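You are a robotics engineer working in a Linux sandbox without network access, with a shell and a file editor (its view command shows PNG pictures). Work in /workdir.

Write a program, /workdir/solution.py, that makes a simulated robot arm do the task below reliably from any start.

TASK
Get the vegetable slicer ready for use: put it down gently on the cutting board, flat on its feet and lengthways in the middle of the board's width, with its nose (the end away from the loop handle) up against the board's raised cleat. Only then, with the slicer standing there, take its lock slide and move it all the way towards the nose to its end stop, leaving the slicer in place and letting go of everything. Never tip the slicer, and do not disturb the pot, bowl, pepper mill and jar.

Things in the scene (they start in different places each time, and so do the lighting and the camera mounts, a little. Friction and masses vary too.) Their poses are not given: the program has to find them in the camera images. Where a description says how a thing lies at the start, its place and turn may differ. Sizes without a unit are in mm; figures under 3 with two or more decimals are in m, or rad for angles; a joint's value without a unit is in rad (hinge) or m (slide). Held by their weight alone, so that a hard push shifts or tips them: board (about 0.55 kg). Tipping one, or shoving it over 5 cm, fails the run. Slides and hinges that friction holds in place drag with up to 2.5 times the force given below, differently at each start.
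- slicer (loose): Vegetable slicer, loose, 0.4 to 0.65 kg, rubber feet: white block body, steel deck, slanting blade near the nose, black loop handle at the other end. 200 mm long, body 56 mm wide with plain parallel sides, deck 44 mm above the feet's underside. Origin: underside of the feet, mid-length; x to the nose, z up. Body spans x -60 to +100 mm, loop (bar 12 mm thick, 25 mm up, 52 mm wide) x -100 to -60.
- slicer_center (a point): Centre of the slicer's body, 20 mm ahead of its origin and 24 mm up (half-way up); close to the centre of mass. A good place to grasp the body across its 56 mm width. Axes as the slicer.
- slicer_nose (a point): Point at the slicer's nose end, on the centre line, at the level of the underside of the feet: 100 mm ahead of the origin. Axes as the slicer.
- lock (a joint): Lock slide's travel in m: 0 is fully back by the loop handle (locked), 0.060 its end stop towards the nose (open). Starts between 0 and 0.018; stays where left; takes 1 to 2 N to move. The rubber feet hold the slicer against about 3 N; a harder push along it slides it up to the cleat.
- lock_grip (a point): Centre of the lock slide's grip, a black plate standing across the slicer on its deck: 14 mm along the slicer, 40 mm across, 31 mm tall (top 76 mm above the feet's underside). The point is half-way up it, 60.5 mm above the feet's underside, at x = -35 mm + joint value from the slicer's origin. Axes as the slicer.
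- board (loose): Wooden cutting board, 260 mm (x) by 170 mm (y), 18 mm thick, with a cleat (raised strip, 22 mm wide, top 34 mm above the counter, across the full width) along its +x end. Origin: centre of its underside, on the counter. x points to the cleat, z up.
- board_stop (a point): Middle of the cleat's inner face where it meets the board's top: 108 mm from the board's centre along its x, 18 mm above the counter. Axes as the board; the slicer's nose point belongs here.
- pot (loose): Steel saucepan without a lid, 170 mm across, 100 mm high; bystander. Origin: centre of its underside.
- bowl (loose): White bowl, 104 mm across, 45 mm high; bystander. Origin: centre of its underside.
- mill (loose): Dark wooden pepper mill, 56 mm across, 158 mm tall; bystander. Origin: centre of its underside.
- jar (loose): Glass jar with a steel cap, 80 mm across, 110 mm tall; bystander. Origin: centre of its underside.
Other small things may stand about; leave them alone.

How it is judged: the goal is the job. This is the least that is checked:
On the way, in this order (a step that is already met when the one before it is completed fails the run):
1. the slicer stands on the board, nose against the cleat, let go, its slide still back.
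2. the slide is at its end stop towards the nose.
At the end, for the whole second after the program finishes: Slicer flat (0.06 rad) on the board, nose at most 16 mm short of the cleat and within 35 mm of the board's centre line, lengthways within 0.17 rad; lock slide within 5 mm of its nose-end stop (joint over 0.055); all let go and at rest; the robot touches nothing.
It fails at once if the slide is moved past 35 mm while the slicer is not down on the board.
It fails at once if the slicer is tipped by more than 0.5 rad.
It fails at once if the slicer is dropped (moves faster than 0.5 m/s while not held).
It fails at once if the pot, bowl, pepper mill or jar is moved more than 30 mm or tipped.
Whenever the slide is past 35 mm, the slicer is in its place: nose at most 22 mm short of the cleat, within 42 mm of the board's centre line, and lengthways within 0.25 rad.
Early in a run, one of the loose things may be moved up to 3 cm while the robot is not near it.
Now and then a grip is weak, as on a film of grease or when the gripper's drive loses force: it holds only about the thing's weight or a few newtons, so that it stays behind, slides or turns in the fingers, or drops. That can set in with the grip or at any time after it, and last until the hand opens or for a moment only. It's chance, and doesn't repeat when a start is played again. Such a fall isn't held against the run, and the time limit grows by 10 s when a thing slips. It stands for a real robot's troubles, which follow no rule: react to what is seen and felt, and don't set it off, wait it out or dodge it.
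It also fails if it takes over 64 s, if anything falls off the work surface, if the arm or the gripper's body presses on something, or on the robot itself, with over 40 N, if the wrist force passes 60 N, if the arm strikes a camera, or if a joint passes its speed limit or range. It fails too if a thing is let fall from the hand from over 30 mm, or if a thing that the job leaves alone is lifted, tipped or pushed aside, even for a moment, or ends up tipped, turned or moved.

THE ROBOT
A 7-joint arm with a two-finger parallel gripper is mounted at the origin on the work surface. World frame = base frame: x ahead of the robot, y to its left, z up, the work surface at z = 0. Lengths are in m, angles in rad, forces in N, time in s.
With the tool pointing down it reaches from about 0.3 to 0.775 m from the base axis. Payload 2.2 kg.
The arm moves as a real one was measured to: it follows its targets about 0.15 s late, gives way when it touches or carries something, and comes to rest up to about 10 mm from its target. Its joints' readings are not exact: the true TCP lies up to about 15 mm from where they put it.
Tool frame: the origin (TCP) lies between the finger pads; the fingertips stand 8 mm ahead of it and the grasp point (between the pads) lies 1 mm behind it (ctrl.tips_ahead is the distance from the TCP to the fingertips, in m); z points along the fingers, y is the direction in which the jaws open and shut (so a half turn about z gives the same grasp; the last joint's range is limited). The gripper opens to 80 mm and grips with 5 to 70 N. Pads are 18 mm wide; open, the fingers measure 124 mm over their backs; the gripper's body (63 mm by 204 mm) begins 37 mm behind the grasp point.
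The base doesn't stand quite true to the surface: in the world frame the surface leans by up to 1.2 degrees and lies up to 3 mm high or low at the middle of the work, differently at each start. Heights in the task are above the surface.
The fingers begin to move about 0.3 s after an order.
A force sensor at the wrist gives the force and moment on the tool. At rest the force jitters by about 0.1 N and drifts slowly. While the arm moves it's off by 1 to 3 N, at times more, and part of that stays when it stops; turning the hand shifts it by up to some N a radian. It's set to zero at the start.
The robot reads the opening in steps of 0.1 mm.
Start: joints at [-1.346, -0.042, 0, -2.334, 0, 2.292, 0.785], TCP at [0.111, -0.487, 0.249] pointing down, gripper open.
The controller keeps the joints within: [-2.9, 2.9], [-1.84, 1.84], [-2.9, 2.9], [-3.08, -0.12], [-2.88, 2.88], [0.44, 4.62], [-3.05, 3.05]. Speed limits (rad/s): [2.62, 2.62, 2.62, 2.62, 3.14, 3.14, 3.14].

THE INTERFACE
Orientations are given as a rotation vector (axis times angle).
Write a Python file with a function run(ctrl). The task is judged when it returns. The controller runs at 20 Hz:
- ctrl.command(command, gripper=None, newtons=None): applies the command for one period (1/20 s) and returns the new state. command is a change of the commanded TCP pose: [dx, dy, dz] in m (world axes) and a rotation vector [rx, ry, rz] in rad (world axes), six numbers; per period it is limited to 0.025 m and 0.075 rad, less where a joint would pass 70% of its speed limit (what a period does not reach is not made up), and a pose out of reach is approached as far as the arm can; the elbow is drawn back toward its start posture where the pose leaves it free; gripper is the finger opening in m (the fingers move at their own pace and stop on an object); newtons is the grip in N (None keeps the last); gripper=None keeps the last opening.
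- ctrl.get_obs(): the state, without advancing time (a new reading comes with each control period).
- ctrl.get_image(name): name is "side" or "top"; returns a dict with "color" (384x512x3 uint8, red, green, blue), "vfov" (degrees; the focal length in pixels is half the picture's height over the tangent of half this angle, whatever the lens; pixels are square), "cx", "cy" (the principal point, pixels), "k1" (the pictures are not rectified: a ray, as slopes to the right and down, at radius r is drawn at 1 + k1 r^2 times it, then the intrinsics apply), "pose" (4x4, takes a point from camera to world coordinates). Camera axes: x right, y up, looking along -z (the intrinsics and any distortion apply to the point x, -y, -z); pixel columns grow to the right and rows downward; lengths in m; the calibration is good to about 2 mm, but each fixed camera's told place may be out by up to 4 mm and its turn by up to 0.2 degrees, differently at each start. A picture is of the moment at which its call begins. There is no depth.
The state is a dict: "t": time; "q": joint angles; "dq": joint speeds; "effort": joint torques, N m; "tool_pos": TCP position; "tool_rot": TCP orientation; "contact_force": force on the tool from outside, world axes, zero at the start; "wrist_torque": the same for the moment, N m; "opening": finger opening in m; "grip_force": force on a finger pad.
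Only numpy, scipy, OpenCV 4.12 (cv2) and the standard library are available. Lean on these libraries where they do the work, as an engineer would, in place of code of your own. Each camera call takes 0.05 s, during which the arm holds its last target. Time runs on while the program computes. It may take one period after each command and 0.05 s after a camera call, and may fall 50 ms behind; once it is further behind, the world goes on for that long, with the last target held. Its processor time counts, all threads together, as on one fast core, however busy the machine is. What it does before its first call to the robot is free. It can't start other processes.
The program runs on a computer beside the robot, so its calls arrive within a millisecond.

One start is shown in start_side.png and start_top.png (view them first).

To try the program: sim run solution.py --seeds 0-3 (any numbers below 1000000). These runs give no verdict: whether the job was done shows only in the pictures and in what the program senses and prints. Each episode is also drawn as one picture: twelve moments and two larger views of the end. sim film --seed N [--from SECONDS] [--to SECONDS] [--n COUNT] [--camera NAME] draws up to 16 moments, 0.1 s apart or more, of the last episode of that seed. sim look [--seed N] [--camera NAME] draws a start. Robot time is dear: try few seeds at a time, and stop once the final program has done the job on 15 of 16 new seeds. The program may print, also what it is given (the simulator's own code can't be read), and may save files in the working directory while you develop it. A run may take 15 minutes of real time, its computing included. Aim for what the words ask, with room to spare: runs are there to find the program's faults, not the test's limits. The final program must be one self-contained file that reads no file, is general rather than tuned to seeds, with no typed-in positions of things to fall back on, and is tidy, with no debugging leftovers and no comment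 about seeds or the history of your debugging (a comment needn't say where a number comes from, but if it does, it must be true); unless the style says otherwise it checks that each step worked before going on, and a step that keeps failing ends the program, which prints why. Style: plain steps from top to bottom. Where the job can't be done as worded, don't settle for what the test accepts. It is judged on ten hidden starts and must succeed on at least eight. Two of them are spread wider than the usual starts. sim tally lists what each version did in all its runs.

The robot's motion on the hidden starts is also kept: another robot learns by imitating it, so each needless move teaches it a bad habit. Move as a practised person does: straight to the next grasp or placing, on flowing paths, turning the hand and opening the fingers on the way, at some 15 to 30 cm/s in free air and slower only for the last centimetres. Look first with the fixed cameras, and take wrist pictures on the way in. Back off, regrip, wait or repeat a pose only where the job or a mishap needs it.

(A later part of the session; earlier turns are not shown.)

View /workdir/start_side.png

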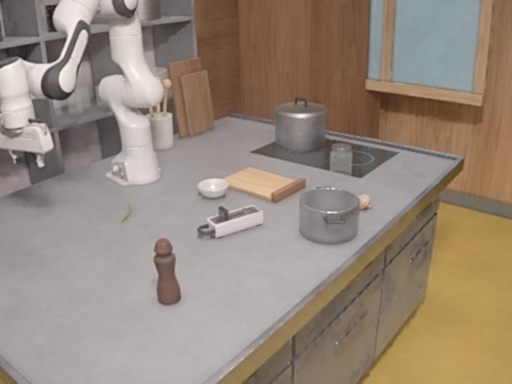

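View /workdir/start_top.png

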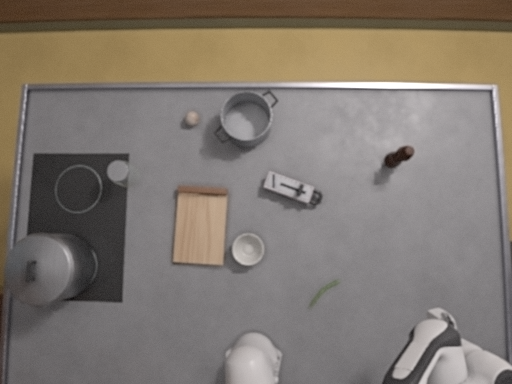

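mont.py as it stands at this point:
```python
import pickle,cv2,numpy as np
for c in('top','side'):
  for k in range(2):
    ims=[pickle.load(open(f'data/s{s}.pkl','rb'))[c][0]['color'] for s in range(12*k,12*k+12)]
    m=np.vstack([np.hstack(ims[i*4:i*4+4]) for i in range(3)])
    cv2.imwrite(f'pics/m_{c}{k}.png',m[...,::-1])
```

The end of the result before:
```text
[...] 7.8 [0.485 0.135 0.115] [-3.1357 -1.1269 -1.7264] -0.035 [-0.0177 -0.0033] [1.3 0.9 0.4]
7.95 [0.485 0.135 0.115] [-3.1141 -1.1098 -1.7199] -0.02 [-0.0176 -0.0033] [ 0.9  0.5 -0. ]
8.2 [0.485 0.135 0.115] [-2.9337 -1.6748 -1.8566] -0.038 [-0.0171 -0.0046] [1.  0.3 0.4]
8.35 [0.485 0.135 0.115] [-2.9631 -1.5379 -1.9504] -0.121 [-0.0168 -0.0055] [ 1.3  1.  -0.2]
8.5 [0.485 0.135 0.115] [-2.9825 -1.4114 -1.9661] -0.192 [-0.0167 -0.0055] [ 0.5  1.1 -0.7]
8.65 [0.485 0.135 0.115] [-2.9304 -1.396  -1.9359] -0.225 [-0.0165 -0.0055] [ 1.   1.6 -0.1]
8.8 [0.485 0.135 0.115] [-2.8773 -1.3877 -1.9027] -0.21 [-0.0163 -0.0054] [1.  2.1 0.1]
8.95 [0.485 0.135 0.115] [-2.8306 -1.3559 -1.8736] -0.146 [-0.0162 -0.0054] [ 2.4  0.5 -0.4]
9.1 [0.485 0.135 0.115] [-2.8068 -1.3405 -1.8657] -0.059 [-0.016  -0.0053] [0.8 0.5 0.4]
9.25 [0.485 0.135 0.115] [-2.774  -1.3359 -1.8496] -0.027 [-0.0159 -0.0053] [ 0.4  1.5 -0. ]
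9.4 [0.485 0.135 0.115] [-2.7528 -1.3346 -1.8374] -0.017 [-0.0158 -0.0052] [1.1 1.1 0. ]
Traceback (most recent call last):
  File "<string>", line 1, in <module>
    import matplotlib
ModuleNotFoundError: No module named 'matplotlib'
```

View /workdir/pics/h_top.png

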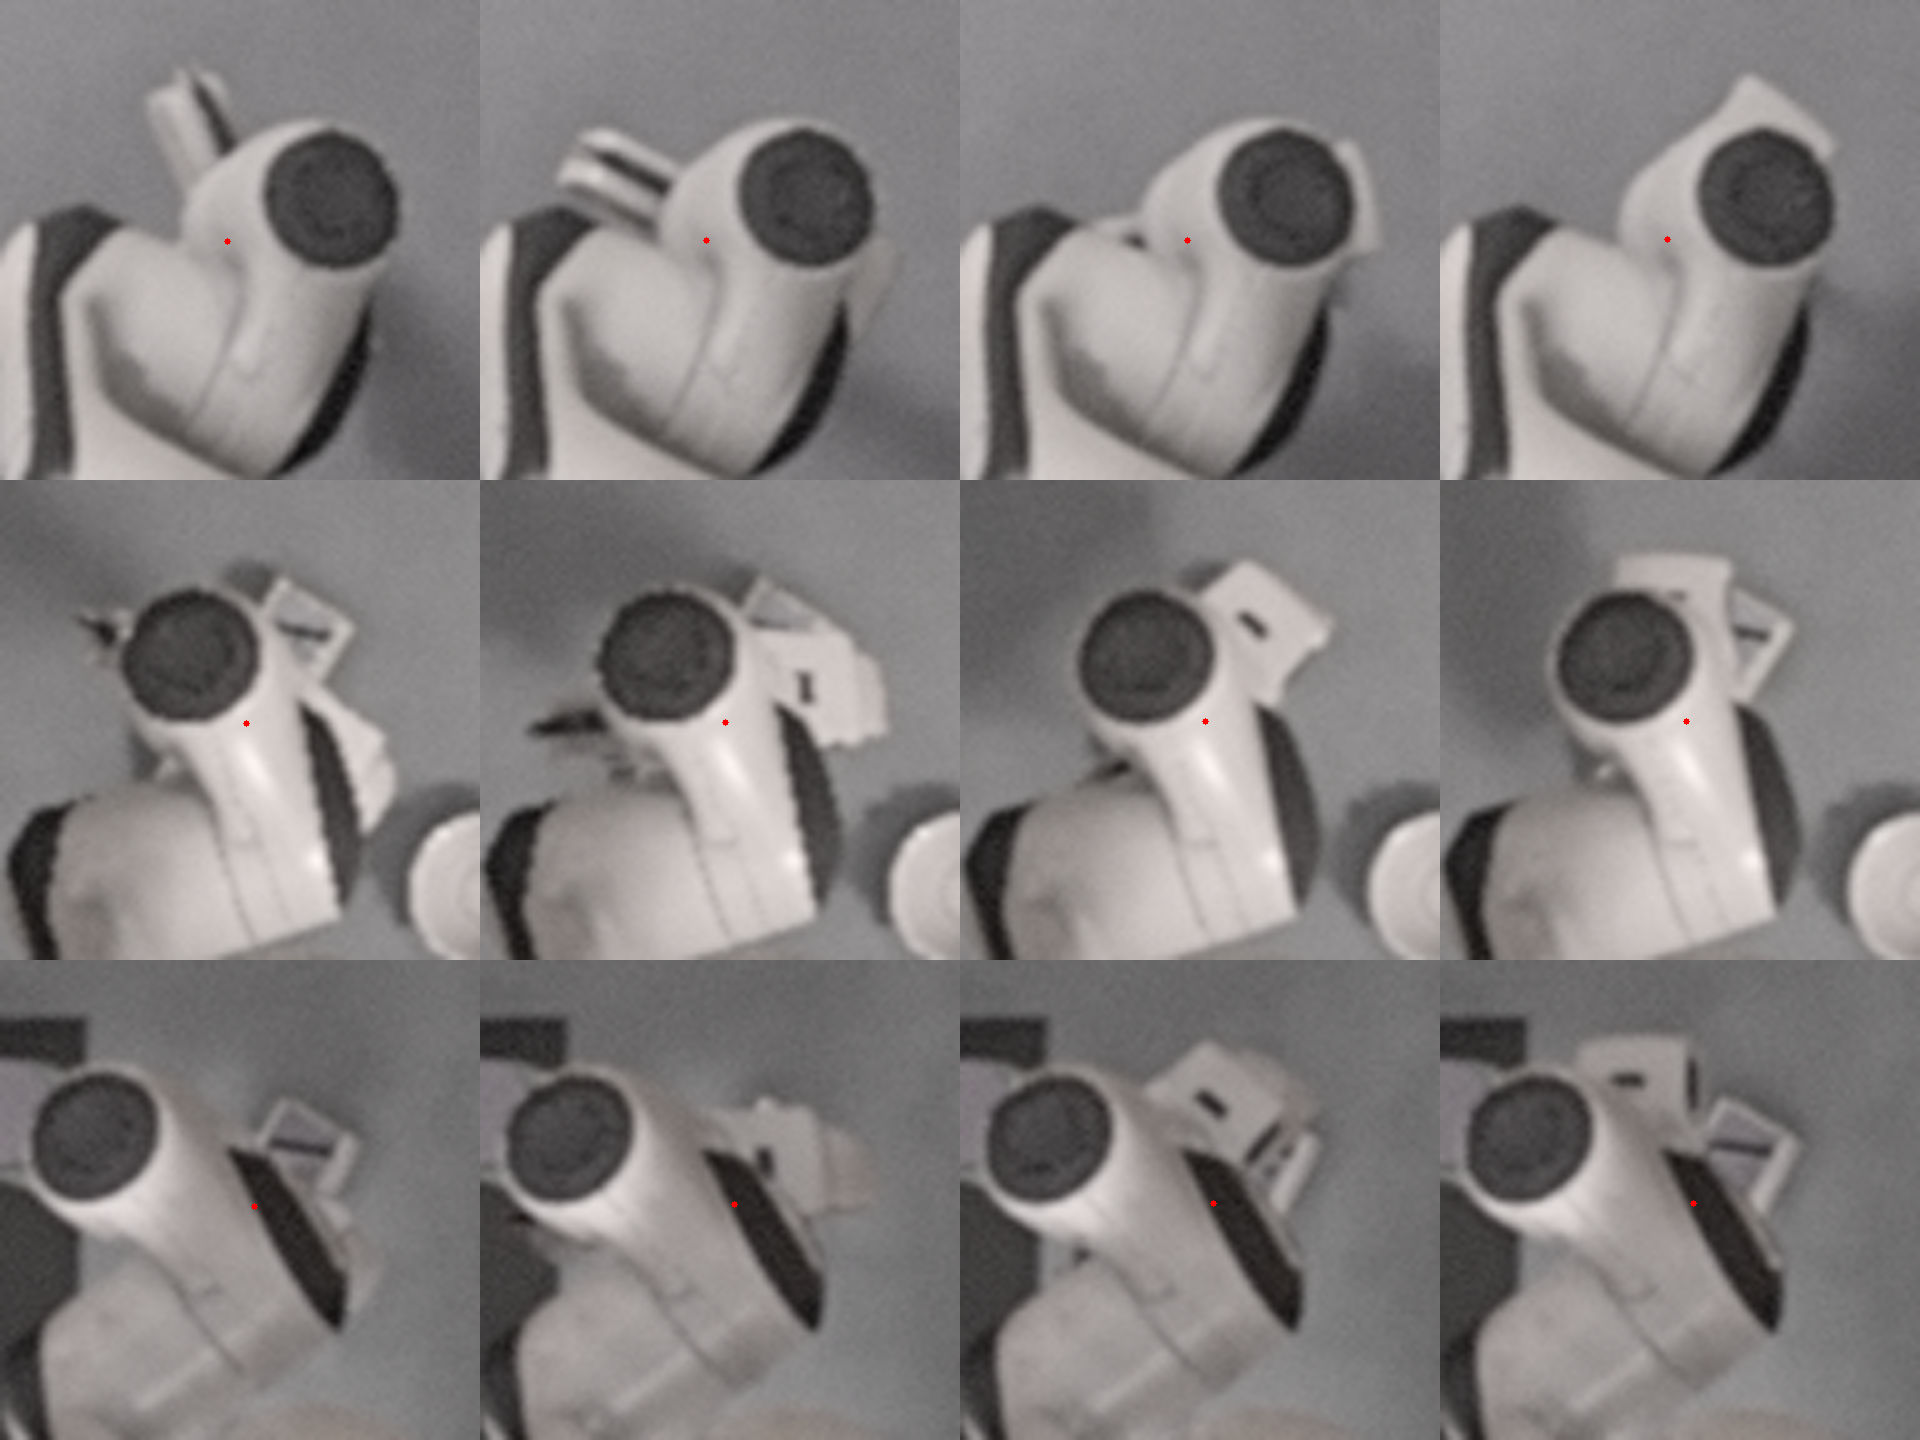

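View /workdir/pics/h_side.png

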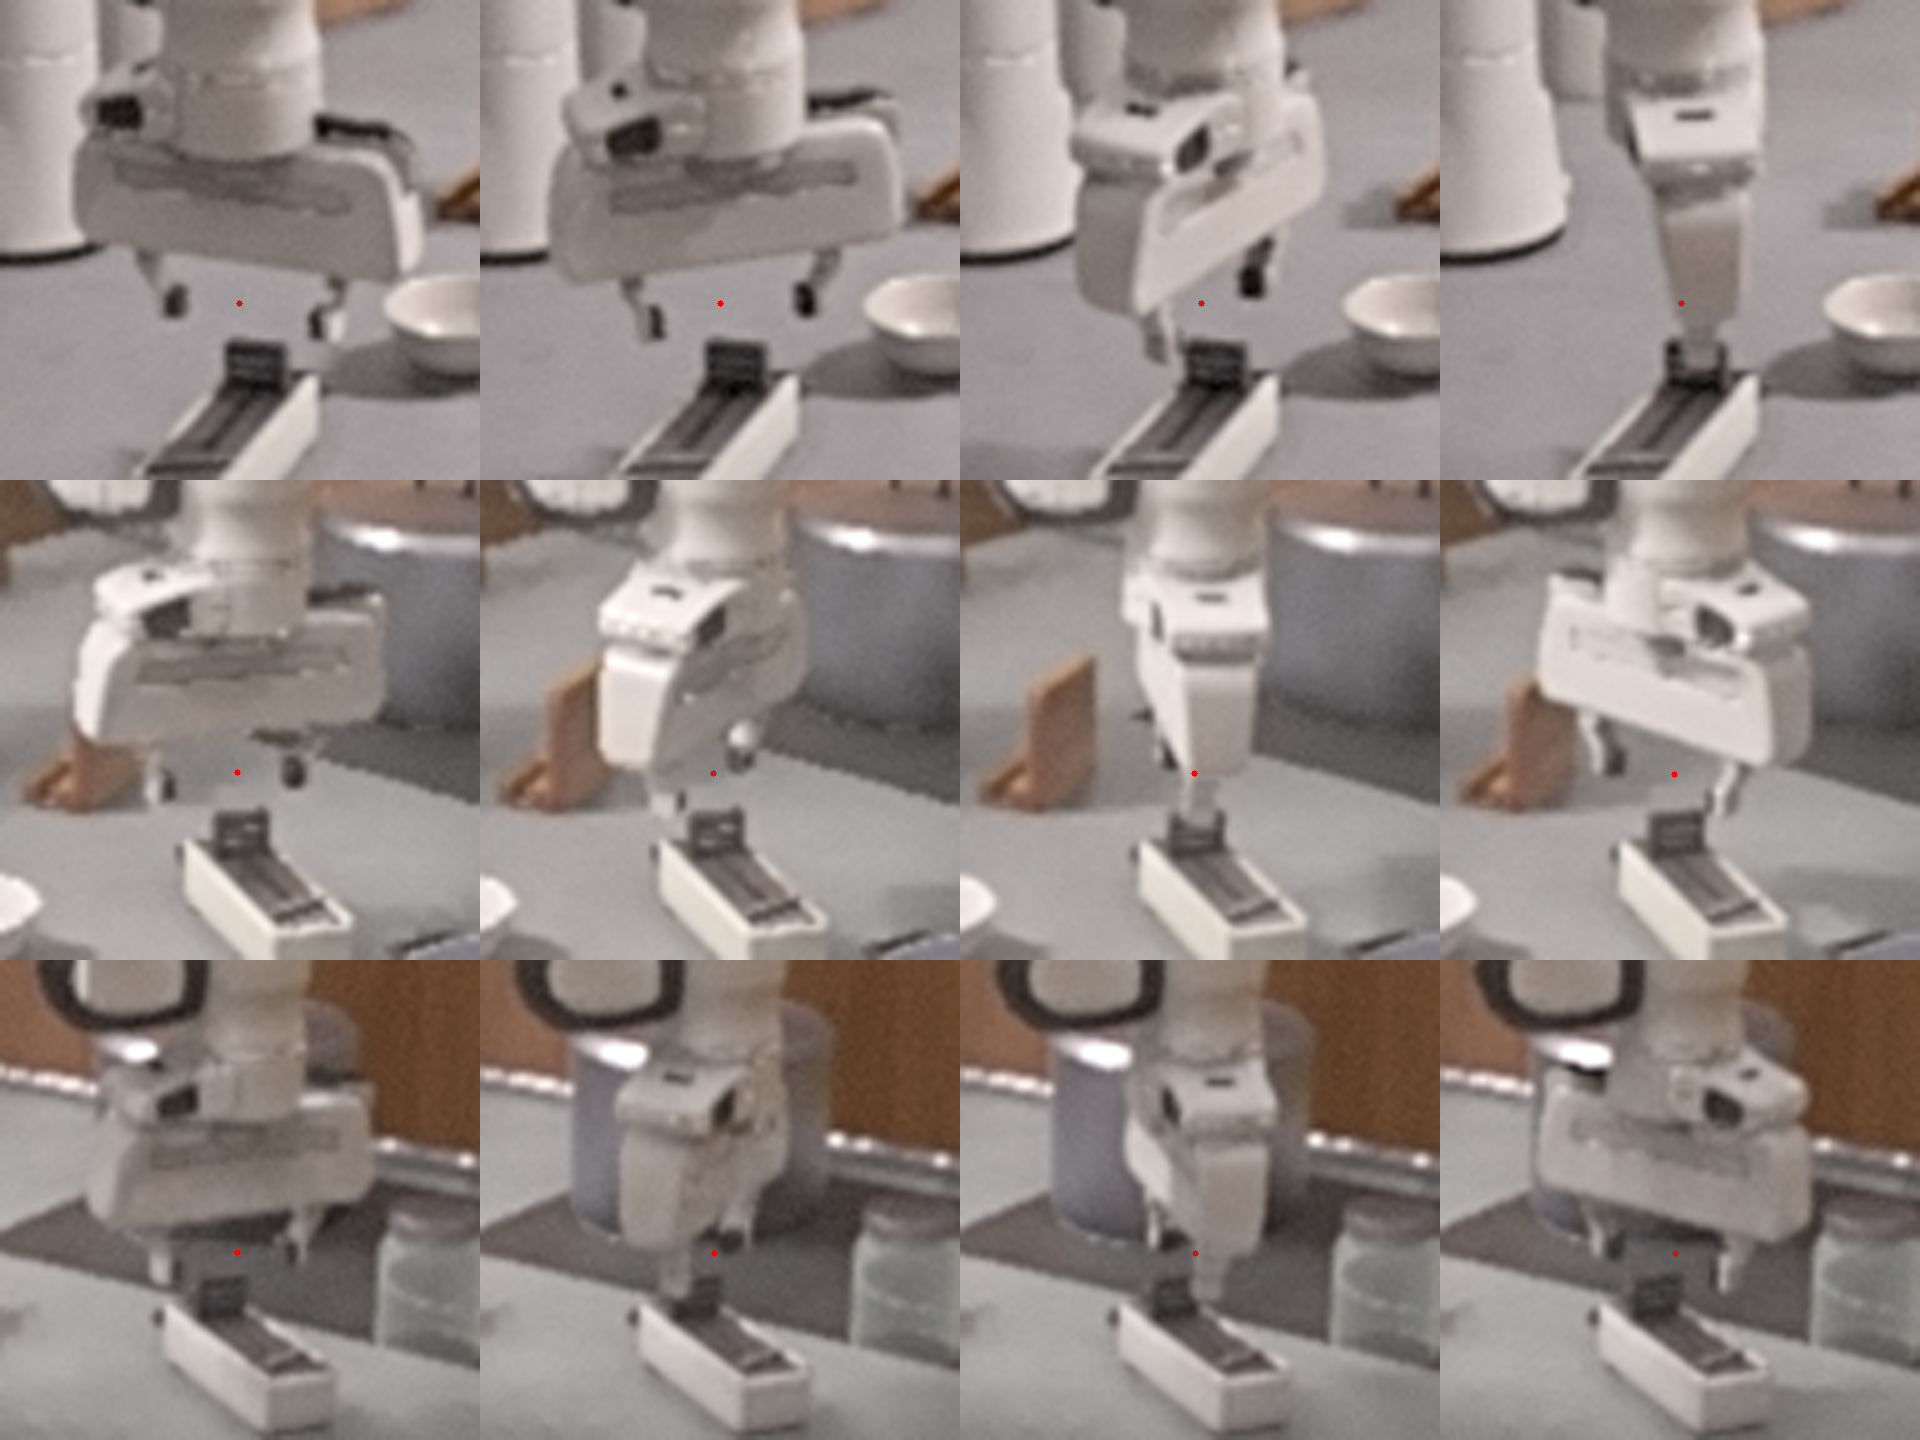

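```bash
cd /workdir; cat > vis.py <<'E'
"""Stand the vegetable slicer on the cutting board against the cleat, then open its lock slide."""
from dataclasses import dataclass, replace
from itertools import product

import cv2
import numpy as np
from scipy.ndimage import gaussian_filter1d
from scipy.spatial import ConvexHull
from scipy.spatial.transform import Rotation

cv2.setNumThreads(1)
X, Y, Z = np.eye(3)

# ---------------------------------------------------------------- shapes

# Weights on log(red, green, blue) that tell a part from what surrounds it.
LIGHT = np.array([0.1, 0.4, 0.5])
DARK = -LIGHT
WOOD = np.array([1.0, 0.0, -1.0])


class Part:
    """A convex piece of a thing, given in mm. A tone of None means either contrast."""

    def __init__(self, corners, tone=None, weight=1.0):
        self.corners = np.array(corners, float) / 1000
        self.tone, self.weight = tone, weight
        solid = np.linalg.matrix_rank(self.corners - self.corners[0]) == 3
        self.faces = ConvexHull(self.corners).equations if solid else None


def box(xs, ys, zs):
    return list(product(xs, ys, zs))


def rings(radius, zs, x=0.0, y=0.0, count=20):
    turns = np.linspace(0, 2 * np.pi, count, endpoint=False)
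    return [(x + radius * np.cos(a), y + radius * np.sin(a), z) for z in zs for a in turns]


SLICER = [
    Part(box((-60, 100), (-28, 28), (4, 44)), LIGHT),
    Part(box((-54, 94), (-22.5, 22.5), (44,)), DARK, 0.5),                      # steel deck
    Part(box((-38, 49), (-3.5, 3.5), (44.5,)), DARK),                           # slot
    Part([(65, 20, 45), (71, 22, 45), (86, -20, 45), (80, -22, 45)], DARK),     # blade gap
    Part(rings(26, (22, 28), x=-73)[5:16] + rings(26, (22, 28), x=-73)[25:36]
         + box((-59,), (-26, 26), (22, 28)), DARK, 0.7),                        # loop
]
LOCK_GRIP = [Part(box((-42, -28), (-20, 20), (45, 76)), DARK)]
BOARD = [
    Part(box((-130, 130), (-85, 85), (0, 18)), WOOD),
    Part(box((108, 130), (-85, 85), (0, 34)), WOOD + 0.5 * DARK),
]
WRIST_CAP = [Part(rings(33, (-262,)), DARK)]
HAND = [
    Part(box((-20, 20), (-101, 101), (-39,)) + box((-30, 30), (-96, 96), (-98,))),
    Part(rings(43, (-110, -150), count=12), weight=0.5),
    Part(box((-9, 9), (40, 46), (-9, 8)), DARK, 2.0),
    Part(box((-9, 9), (-46, -40), (-9, 8)), DARK, 2.0),
    Part(box((-9, 9), (46, 53), (6,)) + box((-11, 11), (48, 62), (-39,)), weight=0.5),
    Part(box((-9, 9), (-53, -46), (6,)) + box((-11, 11), (-62, -48), (-39,)), weight=0.5),
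]


def turn(yaw):
    return Rotation.from_rotvec(yaw * Z).as_matrix()


def wrap(angle):
    return (angle + np.pi) % (2 * np.pi) - np.pi


def unit(v):
    return v / np.linalg.norm(v, axis=-1, keepdims=True)


@dataclass
class Thing:
    parts: list
    pos: np.ndarray
    rot: np.ndarray
    match: float = 0.0      # mean edge response along the outline in its last fit
    seen: float = 0.0       # weighted pixels of outline that fit could see

    @property
    def yaw(self):
        return np.arctan2(self.rot[1, 0], self.rot[0, 0])

    def point(self, local):
        return self.pos + np.asarray(local) @ self.rot.T

    def hides(self, points, eye):
        """Which of the points lie behind this thing, seen from the eye."""
        start, ray = (points - self.pos) @ self.rot, (eye - points) @ self.rot
        hidden = np.zeros(len(points), bool)
        for part in self.parts:
            if part.faces is not None:
                slope = ray @ part.faces[:, :3].T + 1e-12
                cross = -(start @ part.faces[:, :3].T + part.faces[:, 3] + 0.001) / slope
                enter = np.where(slope < 0, cross, 0).max(1).clip(0)
                hidden |= enter < np.where(slope > 0, cross, 1).min(1)
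        return hidden


# ---------------------------------------------------------------- vision

class View:
    """One picture with its calibration; shift corrects the camera's told place."""

    def __init__(self, picture, shift=0.0):
        self.log = cv2.LUT(picture["color"], np.log(np.arange(256, dtype=np.float32) + 15))
        self.axes, self.eye = picture["pose"][:3, :3], picture["pose"][:3, 3] + shift
        self.focal = len(self.log) / 2 / np.tan(np.radians(picture["vfov"]) / 2)
        self.centre, self.k1 = np.array([picture["cx"], picture["cy"]]), picture["k1"]

    def project(self, points):
        local = (points - self.eye) @ self.axes
        slopes = local[..., :2] * [1, -1] / -local[..., 2:]
        return self.centre + self.focal * slopes * (1 + self.k1 * (slopes ** 2).sum(-1, keepdims=True))

    def sample(self, pixels):
        return cv2.remap(self.log, pixels.astype(np.float32), None, cv2.INTER_LINEAR,
                         borderMode=cv2.BORDER_REPLICATE)


STEP = 0.25                                 # pixels between samples across an edge
ACROSS = np.arange(-18, 18 + STEP, STEP)


def edge_profiles(view, thing, screens):
    """The visible outline of a thing: its points, their outward normals in the picture,
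    their weights, and the edge response at each distance along those normals."""
    found = []
    for part in thing.parts:
        corners = thing.point(part.corners)
        pixels = view.project(corners)
        hull = cv2.convexHull(pixels.astype(np.float32), returnPoints=False).ravel()
        side = np.roll(pixels[hull], -1, 0) - pixels[hull]
        length = np.r_[0, np.cumsum(np.linalg.norm(side, axis=1))]
        along = np.arange(0.7, length[-1], 1.5)
        points = np.stack([np.interp(along, length, c) for c in corners[np.r_[hull, hull[0]]].T], 1)
        normals = unit(side[np.searchsorted(length, along) - 1])[:, ::-1] * [1, -1]
        visible = ~np.any([other.hides(points, view.eye) for other in [thing, *screens]], 0)
        if part.weight == 0 or not visible.any():
            continue
        points, normals = points[visible], normals[visible]
        colours = view.sample(view.project(points)[:, None] + ACROSS[:, None] * normals[:, None])
        fall = -cv2.Sobel(cv2.GaussianBlur(colours, (9, 1), 1.6), -1, 1, 0, ksize=1) / (2 * STEP)
        contrast = np.abs(fall).mean(2) if part.tone is None else fall @ part.tone
        found.append((points, normals, np.full(len(points), 1.5 * part.weight),
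                      contrast / (np.abs(contrast) + 0.1)))
    return [np.concatenate(column) for column in zip(*found)]


def fit(thing, views, shifts, spin=0.0, screens=()):
    """Move a thing so that its outline lies on the pictures' edges. It may move by up to each
    vector in shifts, either way, and turn about the vertical by up to spin."""
    twists = np.array([np.r_[s, 0, 0, 0] for s in shifts] + [np.r_[0, 0, 0, spin * Z]] * (spin > 0))
    rates, weights, responses = [], [], []
    for view in views:
        outline = edge_profiles(view, thing, screens)
        if outline:
            points, normals, weight, response = outline
            motion = twists[:, None, :3] + np.cross(twists[:, None, 3:], points - thing.pos)
            drift = (view.project(points + 0.01 * motion) - view.project(points)) / 0.01
            rates.append((drift * normals).sum(2) / STEP)
            weights.append(weight)
            responses.append(response)
    if not rates:
        return replace(thing, match=0.0, seen=0.0)
    rates, weights, responses = np.hstack(rates).astype(np.float32), np.hstack(weights), np.vstack(responses)
    table = (responses * weights[:, None] / weights.sum()).astype(np.float32)
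    rows = np.arange(len(table)) * len(ACROSS)

    def score(trials):
        columns = (trials.astype(np.float32) @ rates + len(ACROSS) / 2).astype(np.int32)
        return table.take(rows + columns.clip(0, len(ACROSS) - 1)).sum(1)

    counts = np.ceil(np.sqrt((rates ** 2).mean(1)) * STEP / 0.6).astype(int).clip(1)
    trials = np.array(list(product(*[np.linspace(-1, 1, 2 * n + 1) for n in counts])))
    best = trials[score(trials).argmax()]
    nearby = np.array(list(product((0, -1, 1), repeat=len(twists)))) / counts
    for size in (0.5, 0.5, 0.25, 0.25, 0.12, 0.12):
        trials = (best + size * nearby).clip(-1, 1)
        best = trials[score(trials).argmax()]
    twist = best @ twists
    return Thing(thing.parts, thing.pos + twist[:3], turn(twist[5]) @ thing.rot,
                 float(score(best[None])[0]), weights.sum())


CELL = 0.004
MAP_X, MAP_Y = np.arange(0.12, 1.0, CELL), np.arange(-0.68, 0.68, CELL)


def plan_view(top, height):
    """The top picture redrawn to scale on a level plane that spans the arm's reach."""
    x, y = np.meshgrid(MAP_X, MAP_Y, indexing="ij")
    return top.sample(top.project(np.dstack([x, y, np.full_like(x, height)])))


def search(top, parts, paints, tone, height, yaws, detail):
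    """Find a thing anywhere in the top picture by matching its plan, painted part by part."""
    def sharpen(image):
        image = image.astype(np.float32)
        return cv2.GaussianBlur(image, (0, 0), 0.7) - cv2.GaussianBlur(image, (0, 0), detail / CELL)

    plan = sharpen(plan_view(top, height) @ tone)
    half = int(max(np.linalg.norm(p.corners[:, :2], axis=1).max() for p in parts) / CELL) + 4
    best = Thing(parts, None, None, -1.0)
    for yaw in yaws:
        canvas = np.full((2 * half + 1,) * 2, 128, np.uint8)
        for part, paint in zip(parts, paints):
            cells = (part.corners @ turn(yaw).T)[:, 1::-1] / CELL + half
            cv2.fillConvexPoly(canvas, cv2.convexHull(np.int32(16 * cells)), 128 + paint, cv2.LINE_AA, 4)
        _, match, _, (j, i) = cv2.minMaxLoc(cv2.matchTemplate(plan, sharpen(canvas), cv2.TM_CCORR_NORMED))
        if match > best.match:
            best = Thing(parts, np.array([MAP_X[i + half], MAP_Y[j + half], 0.0]), turn(yaw), match)
    return best
E
cat > t1.py <<'E'
from vis import *
import pickle,time
np.set_printoptions(precision=4,suppress=True,linewidth=200)
def draw(pic,v,things,c,n=40,k=5):
    u=v.project(c).round()
    im=cv2.resize(cv2.getRectSubPix(pic['color'],(2*n+1,2*n+1),tuple(u)),None,fx=k,fy=k,interpolation=cv2.INTER_CUBIC)
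    for t in things:
        o=edge_profiles(v,t,things)
        if o:
          for p in v.project(o[0]): cv2.circle(im,tuple(np.round((p-u+n+.5)*k-.5).astype(int)),1,(255,0,0),-1)
    return im
def sheet(ims,w,name):
    ims=ims+[ims[0]*0]*(-len(ims)%w)
    cv2.imwrite(f'pics/{name}.png',np.vstack([np.hstack(ims[i:i+w]) for i in range(0,len(ims),w)])[...,::-1])
if __name__=='__main__':
  A=[];B=[]
  for s in range(24):
    d=pickle.load(open(f'data/s{s}.pkl','rb'));t0=time.time()
    top,side=View(d['top'][0]),View(d['side'][0])
    sl=search(top,SLICER+LOCK_GRIP,(100,20,-100,-60,-100,-60),LIGHT,.044,np.arange(48)*np.pi/24,.012);m1=sl.match;sl.parts=SLICER
    b=search(top,BOARD[:1],(100,),WOOD,.018,np.arange(24)*np.pi/24,.03);m2=b.match;b.parts=BOARD
    t1=time.time()
    e=[top.sample(top.project(b.point(np.array([box((k*.115,k*.122),np.linspace(-.07,.07,9),(.03,))])))).mean((0,1))@LIGHT for k in(1,-1)]
    if e[0]>e[1]: b.rot=turn(b.yaw+np.pi)
    out=[]
    for t in (sl,b):
        t=fit(t,[top],[.008*X,.008*Y],.12); t=fit(t,[top],[.003*X,.003*Y],.03)
        ray=unit(top.eye-t.pos); r=side.axes[:,0]
        u=fit(t,[side],[.022*ray,.018*r]); k=np.linalg.lstsq(np.c_[ray,r],u.pos-t.pos,rcond=None)[0]
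        t.pos=t.pos+k[0]*ray; out.append((t,u,k))
    (sl,us,ks),(b,ub,kb)=out
    side=View(d['side'][0],-ks[1]*r)
    g=Thing(LOCK_GRIP,sl.point([.009,0,0]),sl.rot)
    L=[fit(g,v,[.014*sl.rot[:,0]]) for v in([top],[side],[top,side])]
    print(s,'%.2f %.2f d%.2f | top %.2f %.2f side %.2f %.2f'%(m1,m2,abs(e[0]-e[1]),sl.match,b.match,us.match,ub.match),(ks*1e3).round(1),(kb*1e3).round(1),'lock',np.array([[(l.pos-sl.pos)@sl.rot[:,0]*1e3,l.match] for l in L]).round(2).ravel(),b.pos,round(b.yaw,2),'%.2f %.2f'%(t1-t0,time.time()-t1))
    if s<12:
      A+=[draw(d['top'][0],top,[sl,L[2]],sl.pos+.03*Z),draw(d['side'][0],side,[sl,L[2]],sl.pos+.03*Z)]
      B+=[draw(d['top'][0],top,[b],b.pos,60,3),draw(d['side'][0],side,[b],b.pos,60,3)]
  sheet(A,6,'a');sheet(B,6,'b')
E
OMP_NUM_THREADS=1 python3 t1.py
```

View /workdir/pics/a.png

View /workdir/pics/b.png

```text
0 0.62 0.88 d0.30 | top 0.56 0.38 side 0.22 0.42 [ 5.2 -3.9] [3.5 1.6] lock [18.33  0.54 20.    0.53 18.33  0.53] [ 0.5702 -0.227   0.0034] 0.18 0.14 0.04
1 0.70 0.89 d0.32 | top 0.58 0.34 side 0.14 0.41 [2.3 5.4] [ 4.5 -0. ] lock [ 2.    0.39 -5.    0.09  2.74  0.16] [0.4245 0.2419 0.0044] -0.07 0.12 0.03
2 0.50 0.90 d0.26 | top 0.45 0.36 side 0.33 0.45 [0.7 5.1] [-5.5 11.2] lock [ 8.42  0.52 10.17  0.5   9.    0.5 ] [ 0.5479 -0.1709 -0.0054] -0.35 0.09 0.03
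3 0.67 0.93 d0.29 | top 0.58 0.38 side 0.37 0.27 [-7.7  5.1] [-6.7  9.9] lock [4.92 0.6  7.25 0.59 5.84 0.59] [ 0.5422  0.2355 -0.0065] -0.27 0.09 0.02
4 0.70 0.93 d0.35 | top 0.59 0.36 side 0.30 0.39 [1.9 1.3] [ 0.9 -0. ] lock [13.    0.52 13.67  0.37 13.2   0.44] [ 0.5369 -0.2446  0.0009] -0.26 0.10 0.03
5 0.64 0.91 d0.34 | top 0.58 0.35 side 0.23 0.27 [-6.  -4.5] [3.1 2.7] lock [23.    0.38 17.17  0.5  18.61  0.41] [0.5017 0.1758 0.003 ] -0.37 0.12 0.03
6 0.77 0.91 d0.25 | top 0.57 0.29 side 0.13 0.41 [13.   3.9] [1.8 3. ] lock [ 1.5   0.42 -3.25  0.32  0.6   0.31] [ 0.5634 -0.1829  0.0018] -0.12 0.12 0.03
7 0.69 0.91 d0.25 | top 0.60 0.38 side 0.30 0.39 [ 0.  -1.4] [11.   6.7] lock [14.83  0.55  8.13  0.55  9.7   0.49] [0.4623 0.272  0.0106] 0.27 0.10 0.02
8 0.72 0.91 d0.16 | top 0.58 0.35 side 0.35 0.37 [-0.7 -1.5] [-1. -6.] lock [ 9.    0.58 11.33  0.6   9.    0.59] [ 0.5655 -0.1591 -0.001 ] -0.1 0.09 0.02
9 0.66 0.88 d0.27 | top 0.57 0.37 side 0.17 0.37 [ 2.5 -5.9] [ 6.2 -2.3] lock [8.   0.54 7.5  0.24 8.   0.37] [0.4799 0.2972 0.006 ] 0.33 0.09 0.02
10 0.62 0.83 d0.23 | top 0.53 0.36 side 0.23 0.26 [8.6 3.4] [ 4.2 -0.3] lock [22.42  0.38 17.75  0.39 18.33  0.37] [ 0.486  -0.313   0.0041] 0.28 0.08 0.02
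11 0.62 0.90 d0.34 | top 0.56 0.35 side 0.29 0.37 [-2.2  0.5] [-0.2 -3.4] lock [10.75  0.57  9.87  0.54  9.7   0.54] [ 0.5546 -0.2442 -0.0002] -0.3 0.08 0.02
12 0.60 0.89 d0.23 | top 0.46 0.38 side 0.47 0.46 [ 2.3 -8.1] [-5.2 -7.9] lock [13.5   0.48 14.69  0.49 13.    0.48] [ 0.4152  0.3065 -0.005 ] -0.31 0.09 0.03
13 0.56 0.94 d0.22 | top 0.52 0.35 side 0.31 0.15 [ 4.3 -3.6] [ 7.7 -4. ] lock [19.    0.47 18.44  0.48 19.78  0.47] [0.5812 0.1204 0.0076] -0.39 0.09 0.02
14 0.56 0.88 d0.26 | top 0.50 0.33 side 0.30 0.39 [-2.4 -7.3] [-8.6 -4.1] lock [11.92  0.57  9.    0.63 10.76  0.59] [ 0.477   0.2808 -0.0084] 0.18 0.09 0.03
15 0.62 0.93 d0.07 | top 0.52 0.33 side 0.35 0.41 [3.1 1.1] [-8.   2.2] lock [18.5   0.41 15.13  0.42 17.17  0.42] [ 0.4815 -0.2622 -0.0078] -0.12 0.09 0.02
16 0.64 0.91 d0.27 | top 0.53 0.36 side 0.36 0.38 [3.2 2.6] [-0.4  4.1] lock [23.    0.43 13.2   0.55 13.08  0.49] [ 0.4481  0.315  -0.0003] 0.27 0.09 0.02
17 0.66 0.90 d0.31 | top 0.51 0.32 side 0.20 0.39 [4.6 6.3] [-0.2  6.4] lock [ 3.    0.43 -3.71  0.51 -0.1   0.44] [ 0.549  -0.2051 -0.0002] 0.09 0.10 0.03
18 0.73 0.87 d0.16 | top 0.56 0.31 side 0.36 0.18 [2.7 0. ] [ 9.9 -0.5] lock [3.75 0.43 3.17 0.53 3.06 0.49] [0.5807 0.1268 0.0097] 0.06 0.13 0.03
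19 0.44 0.90 d0.18 | top 0.41 0.32 side 0.31 0.37 [-3.7 -8.3] [-1.4 -8.1] lock [19.5   0.46 16.    0.48 17.    0.46] [ 0.5104  0.3268 -0.0013] 0.04 0.11 0.03
20 0.60 0.92 d0.06 | top 0.50 0.34 side 0.30 0.34 [-1.5 -3.8] [-6.2 -7.5] lock [6.08 0.53 4.92 0.57 4.92 0.55] [ 0.5407  0.2539 -0.006 ] 0.4 0.13 0.03
21 0.59 0.89 d0.13 | top 0.43 0.31 side 0.24 0.45 [ 6.  -7.3] [3.5 0.8] lock [13.67  0.5  12.5   0.33 12.5   0.41] [ 0.4761 -0.0696  0.0035] -0.31 0.09 0.03
22 0.62 0.90 d0.26 | top 0.56 0.34 side 0.42 0.32 [3.7 0.9] [ 6.1 12. ] lock [11.    0.45 10.75  0.51 10.76  0.48] [0.4897 0.0776 0.0061] 0.27 0.08 0.03
23 0.64 0.89 d0.17 | top 0.57 0.34 side 0.38 0.49 [ 4.3 -4.5] [4.7 1.9] lock [13.67  0.51  7.25  0.55  9.58  0.49] [ 0.5466 -0.1206  0.0047] -0.23 0.10 0.03
```

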